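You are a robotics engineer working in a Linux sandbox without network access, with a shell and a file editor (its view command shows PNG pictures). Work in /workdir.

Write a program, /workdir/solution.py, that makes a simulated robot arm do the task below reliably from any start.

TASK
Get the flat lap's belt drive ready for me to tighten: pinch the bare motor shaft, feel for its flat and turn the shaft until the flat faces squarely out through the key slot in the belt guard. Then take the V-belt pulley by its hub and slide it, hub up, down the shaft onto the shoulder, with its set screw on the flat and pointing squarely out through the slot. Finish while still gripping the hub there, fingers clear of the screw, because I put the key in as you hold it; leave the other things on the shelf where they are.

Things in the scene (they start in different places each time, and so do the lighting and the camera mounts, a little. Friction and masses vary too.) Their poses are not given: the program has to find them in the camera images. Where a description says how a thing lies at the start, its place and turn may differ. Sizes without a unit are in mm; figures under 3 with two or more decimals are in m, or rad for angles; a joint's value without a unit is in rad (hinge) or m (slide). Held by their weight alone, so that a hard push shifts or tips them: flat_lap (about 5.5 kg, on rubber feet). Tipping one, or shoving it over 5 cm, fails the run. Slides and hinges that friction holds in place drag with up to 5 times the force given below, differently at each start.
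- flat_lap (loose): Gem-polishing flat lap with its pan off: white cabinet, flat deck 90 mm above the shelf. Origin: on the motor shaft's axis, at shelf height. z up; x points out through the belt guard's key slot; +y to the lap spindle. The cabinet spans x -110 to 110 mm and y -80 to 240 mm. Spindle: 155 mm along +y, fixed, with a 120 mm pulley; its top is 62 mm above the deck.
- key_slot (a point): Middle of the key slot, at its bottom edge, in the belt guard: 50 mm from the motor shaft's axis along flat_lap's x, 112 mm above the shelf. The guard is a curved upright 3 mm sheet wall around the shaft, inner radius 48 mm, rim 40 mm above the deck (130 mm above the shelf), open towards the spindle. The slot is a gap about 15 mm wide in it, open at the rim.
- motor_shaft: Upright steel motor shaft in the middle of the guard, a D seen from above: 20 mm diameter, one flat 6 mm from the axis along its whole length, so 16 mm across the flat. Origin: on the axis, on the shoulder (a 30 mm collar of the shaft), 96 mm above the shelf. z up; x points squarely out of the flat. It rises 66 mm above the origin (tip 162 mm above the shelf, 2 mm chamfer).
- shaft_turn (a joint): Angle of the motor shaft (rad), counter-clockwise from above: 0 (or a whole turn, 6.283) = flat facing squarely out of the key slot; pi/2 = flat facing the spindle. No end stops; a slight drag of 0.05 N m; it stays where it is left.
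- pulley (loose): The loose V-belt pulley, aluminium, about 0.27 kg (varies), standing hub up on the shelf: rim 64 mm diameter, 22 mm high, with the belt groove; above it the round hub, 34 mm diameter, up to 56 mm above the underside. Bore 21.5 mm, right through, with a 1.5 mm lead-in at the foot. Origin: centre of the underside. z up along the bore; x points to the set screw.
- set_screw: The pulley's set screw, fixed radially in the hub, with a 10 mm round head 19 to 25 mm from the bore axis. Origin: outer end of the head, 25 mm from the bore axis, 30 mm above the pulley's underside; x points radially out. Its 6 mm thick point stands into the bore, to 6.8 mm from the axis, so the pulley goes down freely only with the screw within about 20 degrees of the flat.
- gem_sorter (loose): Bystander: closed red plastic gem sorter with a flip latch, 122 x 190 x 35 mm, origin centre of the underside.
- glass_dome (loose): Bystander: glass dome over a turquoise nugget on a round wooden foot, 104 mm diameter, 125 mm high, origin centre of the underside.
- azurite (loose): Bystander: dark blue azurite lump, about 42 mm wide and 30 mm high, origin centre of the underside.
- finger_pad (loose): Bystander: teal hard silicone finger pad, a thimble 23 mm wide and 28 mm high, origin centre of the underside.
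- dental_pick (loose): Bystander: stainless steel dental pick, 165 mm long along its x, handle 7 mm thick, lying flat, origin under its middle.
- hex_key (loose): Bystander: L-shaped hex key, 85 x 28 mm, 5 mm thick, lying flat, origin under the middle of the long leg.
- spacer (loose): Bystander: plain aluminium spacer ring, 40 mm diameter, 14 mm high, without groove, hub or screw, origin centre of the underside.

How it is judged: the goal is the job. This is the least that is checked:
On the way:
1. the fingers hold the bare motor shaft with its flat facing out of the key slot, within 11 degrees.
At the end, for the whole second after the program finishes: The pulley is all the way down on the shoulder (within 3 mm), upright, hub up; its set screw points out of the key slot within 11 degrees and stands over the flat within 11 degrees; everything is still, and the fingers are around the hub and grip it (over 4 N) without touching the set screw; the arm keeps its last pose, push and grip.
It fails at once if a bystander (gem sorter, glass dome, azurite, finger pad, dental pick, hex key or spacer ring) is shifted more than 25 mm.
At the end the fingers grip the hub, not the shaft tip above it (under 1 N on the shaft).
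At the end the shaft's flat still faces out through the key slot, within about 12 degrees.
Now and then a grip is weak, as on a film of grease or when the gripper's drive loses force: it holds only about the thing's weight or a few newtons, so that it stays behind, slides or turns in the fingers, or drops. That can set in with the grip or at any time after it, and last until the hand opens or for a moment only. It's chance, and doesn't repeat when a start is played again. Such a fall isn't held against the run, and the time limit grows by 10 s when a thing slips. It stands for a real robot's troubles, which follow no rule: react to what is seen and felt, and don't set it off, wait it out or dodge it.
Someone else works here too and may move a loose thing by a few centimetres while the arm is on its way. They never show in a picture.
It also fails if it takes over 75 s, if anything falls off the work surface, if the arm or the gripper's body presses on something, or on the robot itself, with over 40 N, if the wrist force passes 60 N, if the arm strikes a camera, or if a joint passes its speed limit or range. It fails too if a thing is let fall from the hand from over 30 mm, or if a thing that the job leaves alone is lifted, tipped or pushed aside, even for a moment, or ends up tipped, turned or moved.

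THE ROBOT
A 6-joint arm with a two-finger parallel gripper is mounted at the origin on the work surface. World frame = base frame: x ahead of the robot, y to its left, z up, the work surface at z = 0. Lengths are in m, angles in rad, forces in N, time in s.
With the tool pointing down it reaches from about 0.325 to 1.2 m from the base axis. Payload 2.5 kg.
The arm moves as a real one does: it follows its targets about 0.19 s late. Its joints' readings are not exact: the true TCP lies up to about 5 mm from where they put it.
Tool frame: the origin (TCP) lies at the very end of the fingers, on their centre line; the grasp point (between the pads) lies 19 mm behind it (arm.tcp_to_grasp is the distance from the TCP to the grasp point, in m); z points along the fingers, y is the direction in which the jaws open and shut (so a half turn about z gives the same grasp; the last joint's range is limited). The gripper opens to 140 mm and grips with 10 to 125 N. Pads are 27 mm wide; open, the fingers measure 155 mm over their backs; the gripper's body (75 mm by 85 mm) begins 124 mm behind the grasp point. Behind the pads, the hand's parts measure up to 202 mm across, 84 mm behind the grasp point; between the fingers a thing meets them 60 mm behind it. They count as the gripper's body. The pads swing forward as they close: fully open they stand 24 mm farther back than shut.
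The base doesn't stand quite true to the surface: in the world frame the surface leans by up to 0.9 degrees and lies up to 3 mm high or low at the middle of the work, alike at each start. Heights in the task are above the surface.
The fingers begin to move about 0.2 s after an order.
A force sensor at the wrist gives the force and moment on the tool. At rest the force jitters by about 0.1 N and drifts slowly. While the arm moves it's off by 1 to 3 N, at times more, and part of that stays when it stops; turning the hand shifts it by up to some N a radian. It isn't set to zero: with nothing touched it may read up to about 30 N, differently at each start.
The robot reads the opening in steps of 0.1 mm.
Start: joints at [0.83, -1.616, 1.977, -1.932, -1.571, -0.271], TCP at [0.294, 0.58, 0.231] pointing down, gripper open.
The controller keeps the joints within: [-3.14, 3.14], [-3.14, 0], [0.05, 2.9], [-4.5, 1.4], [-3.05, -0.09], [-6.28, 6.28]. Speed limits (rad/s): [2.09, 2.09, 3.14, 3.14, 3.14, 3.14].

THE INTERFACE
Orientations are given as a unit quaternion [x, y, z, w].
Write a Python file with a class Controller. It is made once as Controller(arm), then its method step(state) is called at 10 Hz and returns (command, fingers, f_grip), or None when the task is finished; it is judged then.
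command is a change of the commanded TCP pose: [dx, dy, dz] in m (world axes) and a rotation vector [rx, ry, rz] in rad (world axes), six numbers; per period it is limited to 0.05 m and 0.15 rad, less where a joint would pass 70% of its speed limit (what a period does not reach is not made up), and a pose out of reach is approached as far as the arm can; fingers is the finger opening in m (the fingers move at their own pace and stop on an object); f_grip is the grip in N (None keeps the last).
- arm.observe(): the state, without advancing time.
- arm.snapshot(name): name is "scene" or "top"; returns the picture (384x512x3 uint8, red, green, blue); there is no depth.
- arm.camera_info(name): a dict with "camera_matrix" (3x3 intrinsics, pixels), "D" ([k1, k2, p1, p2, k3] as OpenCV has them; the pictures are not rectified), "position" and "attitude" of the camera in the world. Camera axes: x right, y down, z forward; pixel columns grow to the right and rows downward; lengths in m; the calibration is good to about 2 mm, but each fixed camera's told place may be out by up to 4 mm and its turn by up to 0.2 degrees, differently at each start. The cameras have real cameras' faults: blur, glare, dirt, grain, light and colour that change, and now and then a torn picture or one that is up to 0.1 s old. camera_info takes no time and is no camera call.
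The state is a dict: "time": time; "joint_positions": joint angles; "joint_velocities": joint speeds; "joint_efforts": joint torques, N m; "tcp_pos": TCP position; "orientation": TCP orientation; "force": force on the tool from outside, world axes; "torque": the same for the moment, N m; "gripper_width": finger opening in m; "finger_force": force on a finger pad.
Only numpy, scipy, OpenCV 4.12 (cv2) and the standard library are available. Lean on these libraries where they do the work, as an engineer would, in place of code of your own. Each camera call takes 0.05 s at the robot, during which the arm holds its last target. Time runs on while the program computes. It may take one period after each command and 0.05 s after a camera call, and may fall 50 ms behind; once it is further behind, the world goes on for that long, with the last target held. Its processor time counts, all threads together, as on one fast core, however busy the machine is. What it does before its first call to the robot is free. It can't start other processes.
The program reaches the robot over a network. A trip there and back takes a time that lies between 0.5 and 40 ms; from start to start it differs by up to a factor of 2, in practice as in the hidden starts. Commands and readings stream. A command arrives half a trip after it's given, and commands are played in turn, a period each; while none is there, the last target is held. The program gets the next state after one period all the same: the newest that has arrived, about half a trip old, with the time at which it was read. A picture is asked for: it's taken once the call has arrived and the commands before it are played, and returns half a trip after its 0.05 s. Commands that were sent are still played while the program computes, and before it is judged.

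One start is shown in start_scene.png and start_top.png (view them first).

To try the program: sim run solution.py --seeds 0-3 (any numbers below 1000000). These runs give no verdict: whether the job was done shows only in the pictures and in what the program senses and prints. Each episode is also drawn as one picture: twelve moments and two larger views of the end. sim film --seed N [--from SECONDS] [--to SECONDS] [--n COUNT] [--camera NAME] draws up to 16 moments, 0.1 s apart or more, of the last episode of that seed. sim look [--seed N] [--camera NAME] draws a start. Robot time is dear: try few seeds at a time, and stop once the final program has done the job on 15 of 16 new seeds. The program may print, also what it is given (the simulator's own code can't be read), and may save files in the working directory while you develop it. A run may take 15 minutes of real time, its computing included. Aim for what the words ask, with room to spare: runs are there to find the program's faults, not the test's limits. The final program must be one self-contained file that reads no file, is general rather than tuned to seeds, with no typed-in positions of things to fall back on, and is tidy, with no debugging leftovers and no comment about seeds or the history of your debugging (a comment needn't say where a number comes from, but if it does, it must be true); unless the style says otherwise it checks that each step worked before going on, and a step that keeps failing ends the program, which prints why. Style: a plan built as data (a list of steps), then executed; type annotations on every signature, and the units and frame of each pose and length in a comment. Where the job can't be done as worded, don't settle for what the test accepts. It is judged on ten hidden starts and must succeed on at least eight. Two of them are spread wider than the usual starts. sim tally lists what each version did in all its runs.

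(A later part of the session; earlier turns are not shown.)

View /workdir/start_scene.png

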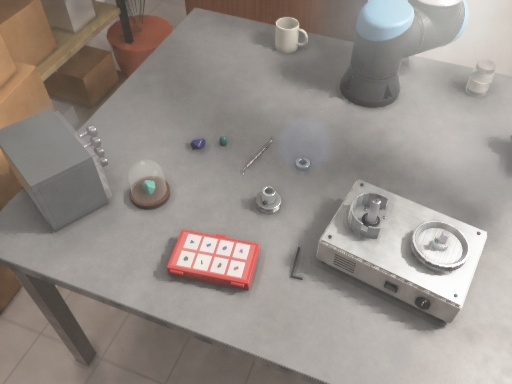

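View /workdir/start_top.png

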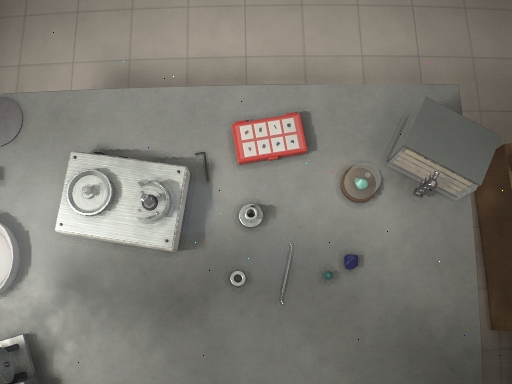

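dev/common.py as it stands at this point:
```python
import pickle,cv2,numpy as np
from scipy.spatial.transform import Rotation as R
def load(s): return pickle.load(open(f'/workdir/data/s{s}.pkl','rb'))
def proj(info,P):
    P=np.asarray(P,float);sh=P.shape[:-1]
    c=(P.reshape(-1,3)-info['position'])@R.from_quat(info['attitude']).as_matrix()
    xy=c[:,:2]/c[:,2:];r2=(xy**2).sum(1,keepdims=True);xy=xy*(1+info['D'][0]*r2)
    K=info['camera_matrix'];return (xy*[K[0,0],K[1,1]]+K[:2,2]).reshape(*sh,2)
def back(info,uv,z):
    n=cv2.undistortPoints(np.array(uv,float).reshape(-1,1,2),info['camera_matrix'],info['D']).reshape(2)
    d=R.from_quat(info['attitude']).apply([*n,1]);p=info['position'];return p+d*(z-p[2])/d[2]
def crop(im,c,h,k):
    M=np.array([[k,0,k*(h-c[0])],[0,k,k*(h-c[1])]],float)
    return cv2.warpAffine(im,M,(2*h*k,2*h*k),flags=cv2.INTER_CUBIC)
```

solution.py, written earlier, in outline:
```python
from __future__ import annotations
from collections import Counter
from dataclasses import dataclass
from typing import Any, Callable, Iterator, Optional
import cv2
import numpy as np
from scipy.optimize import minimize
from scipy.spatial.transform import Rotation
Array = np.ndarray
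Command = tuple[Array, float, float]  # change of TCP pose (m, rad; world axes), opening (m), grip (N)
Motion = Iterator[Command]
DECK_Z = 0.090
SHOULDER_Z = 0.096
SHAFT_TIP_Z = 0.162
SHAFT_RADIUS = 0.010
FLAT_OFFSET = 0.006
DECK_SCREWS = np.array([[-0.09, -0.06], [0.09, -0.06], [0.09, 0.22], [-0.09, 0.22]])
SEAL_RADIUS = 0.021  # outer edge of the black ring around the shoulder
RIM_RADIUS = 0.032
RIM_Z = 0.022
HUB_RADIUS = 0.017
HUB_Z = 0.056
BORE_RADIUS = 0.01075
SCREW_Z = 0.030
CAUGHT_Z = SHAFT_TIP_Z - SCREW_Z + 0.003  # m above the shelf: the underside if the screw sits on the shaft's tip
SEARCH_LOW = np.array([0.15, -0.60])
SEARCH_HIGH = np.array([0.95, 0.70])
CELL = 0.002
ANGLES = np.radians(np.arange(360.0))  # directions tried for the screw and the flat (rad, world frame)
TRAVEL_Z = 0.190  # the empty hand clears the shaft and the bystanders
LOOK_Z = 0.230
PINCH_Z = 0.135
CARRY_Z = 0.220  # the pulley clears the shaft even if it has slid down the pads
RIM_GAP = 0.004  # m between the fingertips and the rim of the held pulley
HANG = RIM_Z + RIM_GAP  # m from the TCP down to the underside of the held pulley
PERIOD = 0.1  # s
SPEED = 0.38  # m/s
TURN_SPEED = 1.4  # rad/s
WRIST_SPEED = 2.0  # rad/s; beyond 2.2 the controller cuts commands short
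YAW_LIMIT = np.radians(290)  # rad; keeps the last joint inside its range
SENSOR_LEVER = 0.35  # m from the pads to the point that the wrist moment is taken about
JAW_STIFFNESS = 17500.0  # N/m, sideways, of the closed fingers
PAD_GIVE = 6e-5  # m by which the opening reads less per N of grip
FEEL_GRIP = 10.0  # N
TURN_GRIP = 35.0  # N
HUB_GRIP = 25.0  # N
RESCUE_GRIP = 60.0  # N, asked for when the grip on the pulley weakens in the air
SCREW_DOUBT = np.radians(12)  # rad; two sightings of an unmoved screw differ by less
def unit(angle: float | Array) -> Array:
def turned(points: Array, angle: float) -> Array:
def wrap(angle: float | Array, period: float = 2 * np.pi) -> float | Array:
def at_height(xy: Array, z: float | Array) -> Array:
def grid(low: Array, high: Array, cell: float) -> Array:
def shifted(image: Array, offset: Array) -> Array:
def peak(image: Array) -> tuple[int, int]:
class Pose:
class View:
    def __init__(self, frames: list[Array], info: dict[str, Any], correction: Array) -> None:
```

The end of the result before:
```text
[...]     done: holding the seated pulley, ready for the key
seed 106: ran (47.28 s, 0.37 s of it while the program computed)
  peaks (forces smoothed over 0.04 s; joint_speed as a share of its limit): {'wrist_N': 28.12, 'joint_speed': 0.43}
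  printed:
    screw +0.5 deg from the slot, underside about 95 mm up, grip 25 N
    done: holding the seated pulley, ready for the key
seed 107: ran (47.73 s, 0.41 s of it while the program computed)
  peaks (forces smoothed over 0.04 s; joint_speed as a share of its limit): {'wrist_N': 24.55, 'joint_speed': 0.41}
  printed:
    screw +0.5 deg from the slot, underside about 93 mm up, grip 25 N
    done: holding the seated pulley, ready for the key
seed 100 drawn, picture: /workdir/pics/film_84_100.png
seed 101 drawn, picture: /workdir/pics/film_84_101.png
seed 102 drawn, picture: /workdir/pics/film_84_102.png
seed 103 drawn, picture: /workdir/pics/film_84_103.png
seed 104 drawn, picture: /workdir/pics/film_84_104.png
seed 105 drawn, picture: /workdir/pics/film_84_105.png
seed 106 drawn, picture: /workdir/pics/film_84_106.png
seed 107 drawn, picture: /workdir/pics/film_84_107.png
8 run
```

```bash
cd /workdir; sim run solution.py --seeds 108-115 | grep -v " s: "; sim tally | tail -5; python3 -c "
import cv2,glob,numpy as np
ims=[]
for s in range(100,116):
    im=cv2.imread(sorted(glob.glob(f'pics/film_*_{s}.png'))[-1])[675:,600:][130:380,290:590]
    im=cv2.resize(im,None,fx=1.6,fy=1.6,interpolation=cv2.INTER_CUBIC);cv2.putText(im,str(s),(5,20),0,.7,(0,255,255),2);ims.append(im)
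cv2.imwrite('pics/ends.png',np.vstack([np.hstack(ims[i:i+4]) for i in range(0,16,4)]))"
```

View /workdir/pics/ends.png

```text
seed 108: ran (51.92 s, 0.62 s of it while the program computed)
  peaks (forces smoothed over 0.04 s; joint_speed as a share of its limit): {'wrist_N': 25.53, 'joint_speed': 0.41}; upsets: ['flat_lap was moved 27 mm at 2.3 s']
  printed:
    could not reach the shaft: the lap has been moved
    could not reach the shaft: the lap has been moved
    could not reach the shaft: the lap has been moved
    screw +1.1 deg from the slot, underside about 92 mm up, grip 25 N
    done: holding the seated pulley, ready for the key
seed 109: ran (47.31 s, 0.42 s of it while the program computed)
  peaks (forces smoothed over 0.04 s; joint_speed as a share of its limit): {'wrist_N': 25.23, 'joint_speed': 0.5}
  printed:
    screw +0.6 deg from the slot, underside about 94 mm up, grip 25 N
    done: holding the seated pulley, ready for the key
seed 110: ran (47.5 s, 0.43 s of it while the program computed)
  peaks (forces smoothed over 0.04 s; joint_speed as a share of its limit): {'wrist_N': 20.41, 'joint_speed': 0.6}
  printed:
    screw +0.2 deg from the slot, underside about 95 mm up, grip 25 N
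    done: holding the seated pulley, ready for the key
seed 111: ran (46.37 s, 0.42 s of it while the program computed)
  peaks (forces smoothed over 0.04 s; joint_speed as a share of its limit): {'wrist_N': 31.17, 'joint_speed': 0.41}
  printed:
    screw +0.3 deg from the slot, underside about 94 mm up, grip 25 N
    done: holding the seated pulley, ready for the key
seed 112: ran (57.67 s, 0.62 s of it while the program computed)
  peaks (forces smoothed over 0.04 s; joint_speed as a share of its limit): {'wrist_N': 22.13, 'joint_speed': 0.61}
  printed:
    could not carry the pulley: the pulley slipped out of the fingers
    screw -0.5 deg from the slot, underside about 93 mm up, grip 25 N
    done: holding the seated pulley, ready for the key
seed 113: ran (59.1 s, 0.62 s of it while the program computed)
  peaks (forces smoothed over 0.04 s; joint_speed as a share of its limit): {'wrist_N': 22.86, 'joint_speed': 0.51}
  printed:
    could not carry the pulley: the pulley slipped out of the fingers
    screw -0.7 deg from the slot, underside about 94 mm up, grip 25 N
    done: holding the seated pulley, ready for the key
seed 114: ran (46.6 s, 0.4 s of it while the program computed)
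  peaks (forces smoothed over 0.04 s; joint_speed as a share of its limit): {'wrist_N': 21.79, 'joint_speed': 0.41}
  printed:
    screw +1.7 deg from the slot, underside about 96 mm up, grip 25 N
    done: holding the seated pulley, ready for the key
seed 115: ran (45.33 s, 0.43 s of it while the program computed)
  peaks (forces smoothed over 0.04 s; joint_speed as a share of its limit): {'wrist_N': 26.13, 'joint_speed': 0.41}
  printed:
    screw +0.7 deg from the slot, underside about 95 mm up, grip 25 N
    done: holding the seated pulley, ready for the key
seed 108 drawn, picture: /workdir/pics/film_92_108.png
seed 109 drawn, picture: /workdir/pics/film_92_109.png
seed 110 drawn, picture: /workdir/pics/film_92_110.png
seed 111 drawn, picture: /workdir/pics/film_92_111.png
seed 112 drawn, picture: /workdir/pics/film_92_112.png
seed 113 drawn, picture: /workdir/pics/film_92_113.png
seed 114 drawn, picture: /workdir/pics/film_92_114.png
seed 115 drawn, picture: /workdir/pics/film_92_115.png
8 run
version 7, dev/dbg.py: 6 runs, on seeds 1,8-12; peak wrist force 34 N, highest fall 0 mm, largest shift of a thing to be left alone 0 mm
version 8, dev/dbg.py: 6 runs, on seeds 12-17; peak wrist force 25 N, highest fall 0 mm, largest shift of a thing to be left alone 0 mm
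version 9, dev/dbg.py: 1 runs, on seeds 17; peak wrist force 27 N, highest fall 0 mm, largest shift of a thing to be left alone 0 mm
version 10, dev/dbg.py: 1 runs, on seeds 15; peak wrist force 25 N, highest fall 10 mm, largest shift of a thing to be left alone 0 mm
version 11, solution.py as it stands: 16 runs, on seeds 100-115; peak wrist force 34 N, highest fall 58 mm, largest shift of a thing to be left alone 0 mm
```

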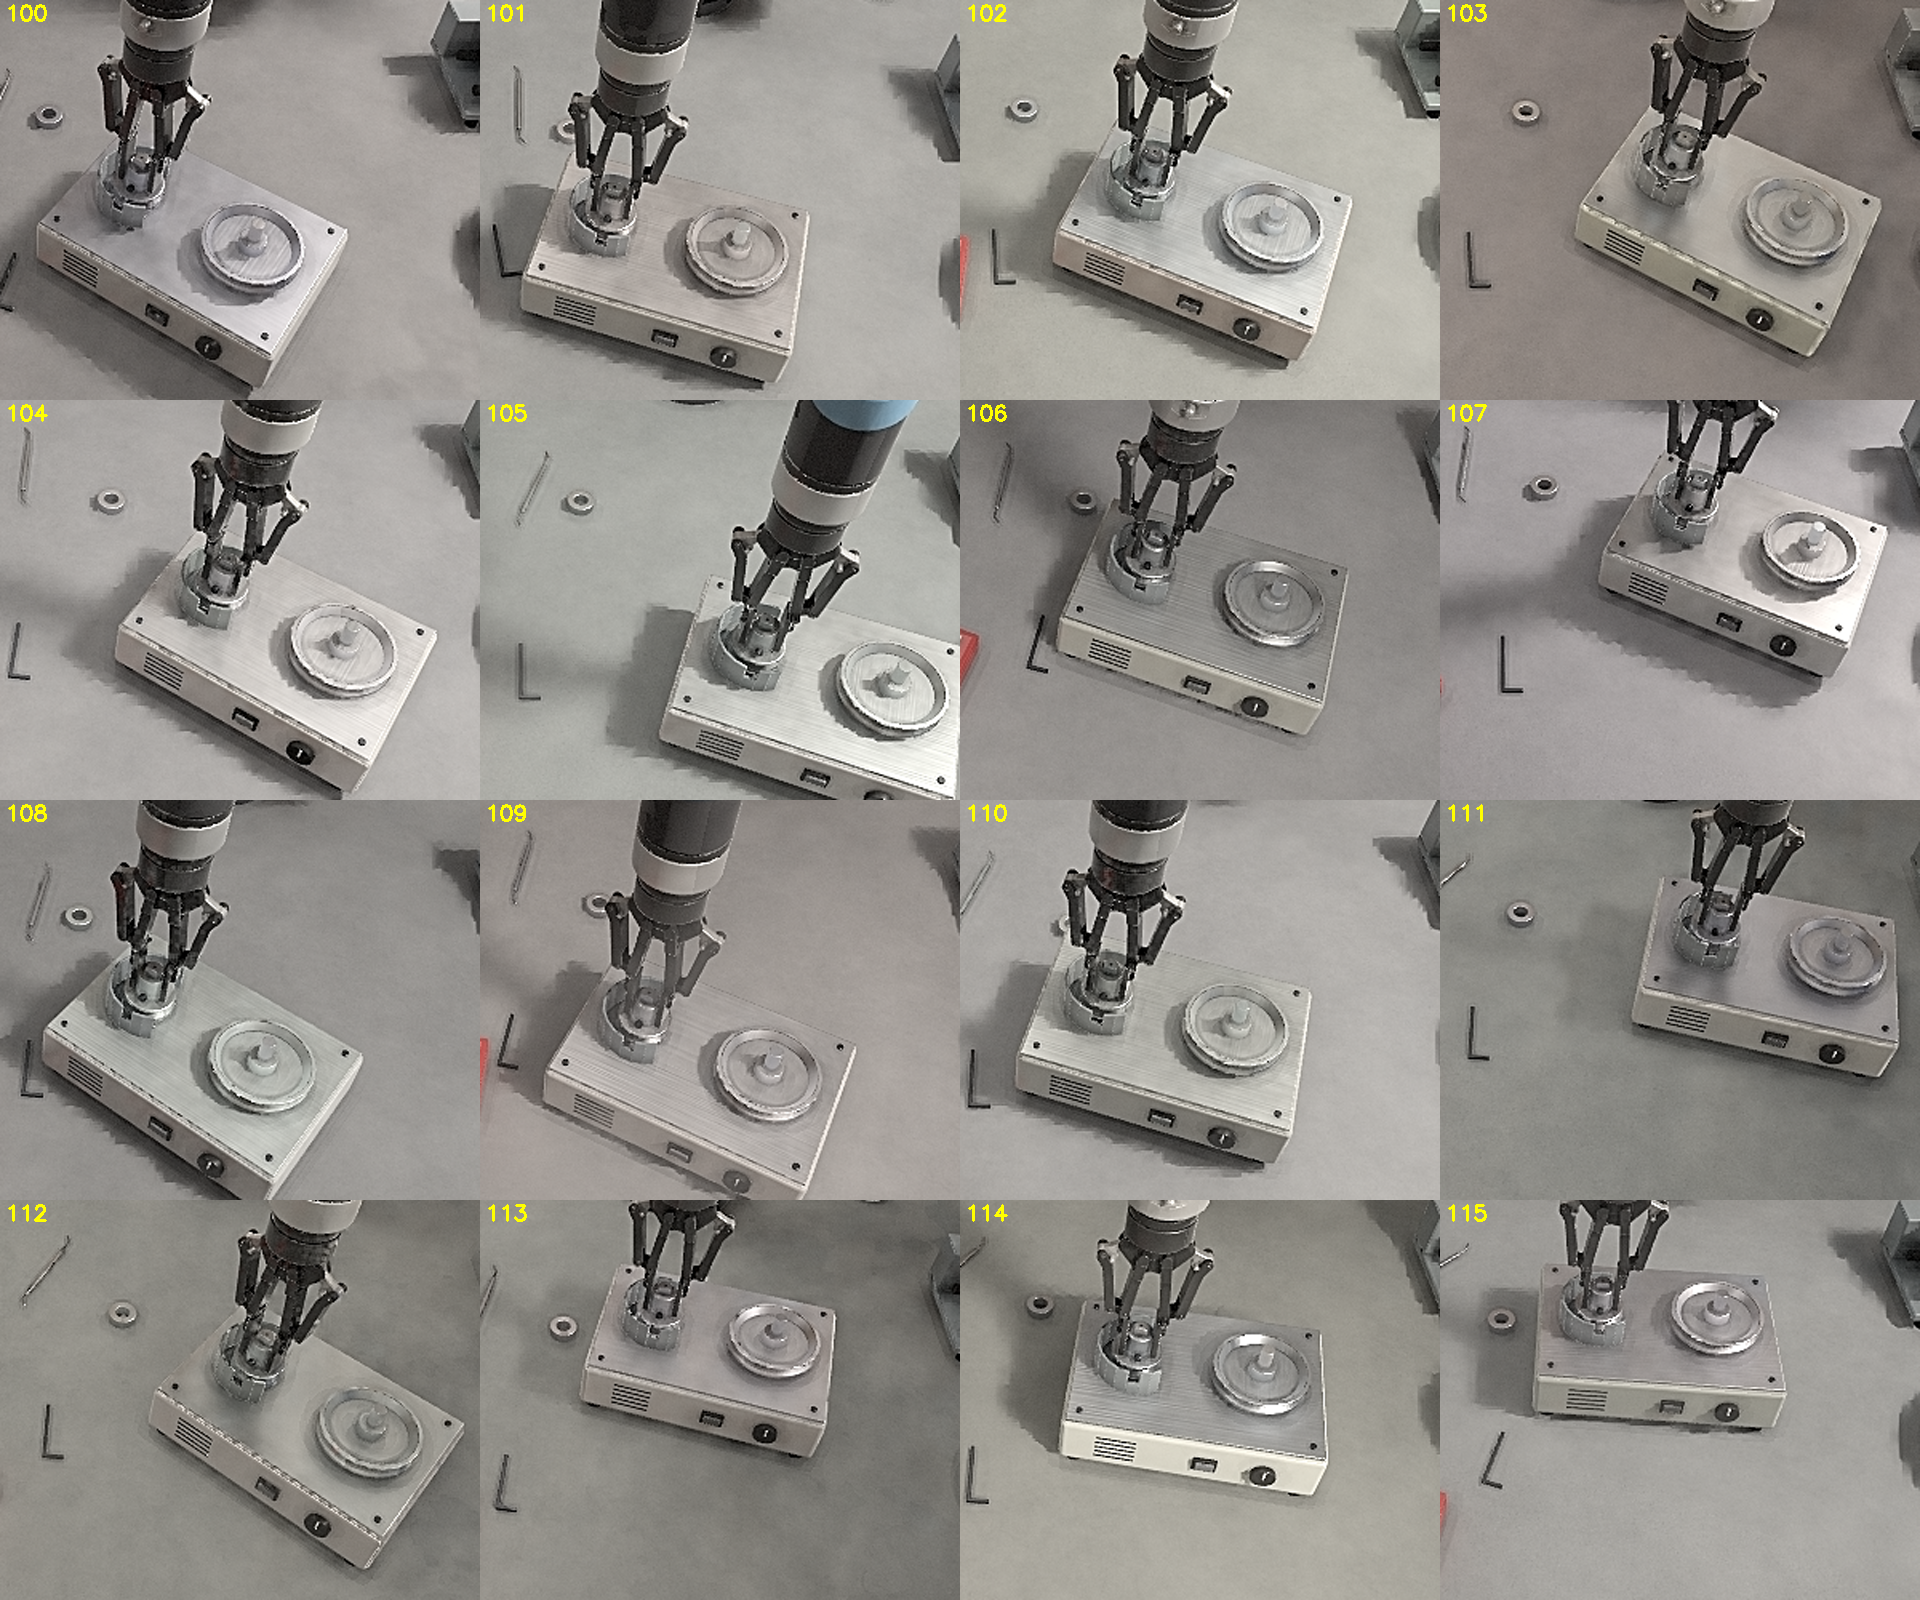

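```bash
cd /workdir; sim film --seed 112 --from 27.8 --to 30.8 --n 16 --camera scene; cat > dev/injC.py <<'E'

del PLAN[2:]
E
cat solution.py dev/wrap.py dev/injC.py > dev/dbg.py; sim run dev/dbg.py --seeds 108; mv data/tmp_run.pkl data/r108.pkl
cat > dev/lm.py <<'E'
from common import *
import sys;sys.path.insert(0,'/workdir')
from solution import *
L=pickle.load(open(f'data/r108.pkl','rb'));rows=[]
for v in L['views']:
    if v['name']=='scene' and v['lap']:
        V=View(v['frames'],v['info'],v['corr']);g=Pose(*v['lap']);f=fit_lap(V,g);print(v['st']['time'],g,f)
        c=V.pixels(np.array([*(g.xy+turned(np.array([0,.08]),g.yaw)),.09]));im=crop(np.mean(v['frames'],0).astype(np.uint8),c,90,3)
        for P,col in((g,(255,0,0)),(f,(0,255,0))):
            if P:
                for q in (V.pixels(at_height(P.xy+turned(DECK_SCREWS,P.yaw),.09))-c+90)*3: cv2.circle(im,tuple(np.round(q).astype(int)),10,col,1)
        rows.append(im)
cv2.imwrite('pics/z.png',np.hstack(rows)[...,::-1])
E
python3 dev/lm.py; ls -t pics | head -3
```

View /workdir/pics/z.png

```text
picture: /workdir/pics/part_0_112.png
seed 108: ran (10.83 s, 0.4 s of it while the program computed)
  peaks (forces smoothed over 0.04 s; joint_speed as a share of its limit): {'wrist_N': 1.89, 'joint_speed': 0.33}; upsets: ['flat_lap was moved 27 mm at 2.3 s']
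  printed:
      0.0 s: find the lap
      0.1 s: reach the shaft
    could not reach the shaft: the lap has been moved
      3.2 s: reach the shaft
    could not reach the shaft: the lap has been moved
      4.3 s: reach the shaft
    could not reach the shaft: the lap has been moved
      5.4 s: reach the shaft
    done: holding the seated pulley, ready for the key
seed 108 drawn, picture: /workdir/pics/film_93_108.png
1 run
3.1583 Pose(xy=array([0.62530105, 0.07560037]), yaw=np.float64(-0.3036804381735642)) Pose(xy=array([0.63430454, 0.0733465 ]), yaw=-0.2737867111177354)
4.275 Pose(xy=array([0.63430454, 0.0733465 ]), yaw=-0.2737867111177354) Pose(xy=array([0.64128918, 0.07100172]), yaw=-0.246641175859621)
5.3917 Pose(xy=array([0.64128918, 0.07100172]), yaw=-0.246641175859621) None
6.9083 Pose(xy=array([0.60985128, 0.05383927]), yaw=-0.30461951332362364) Pose(xy=array([0.61003451, 0.05378282]), yaw=-0.3038440482093245)
z.png
film_93_108.png
part_0_112.png
```

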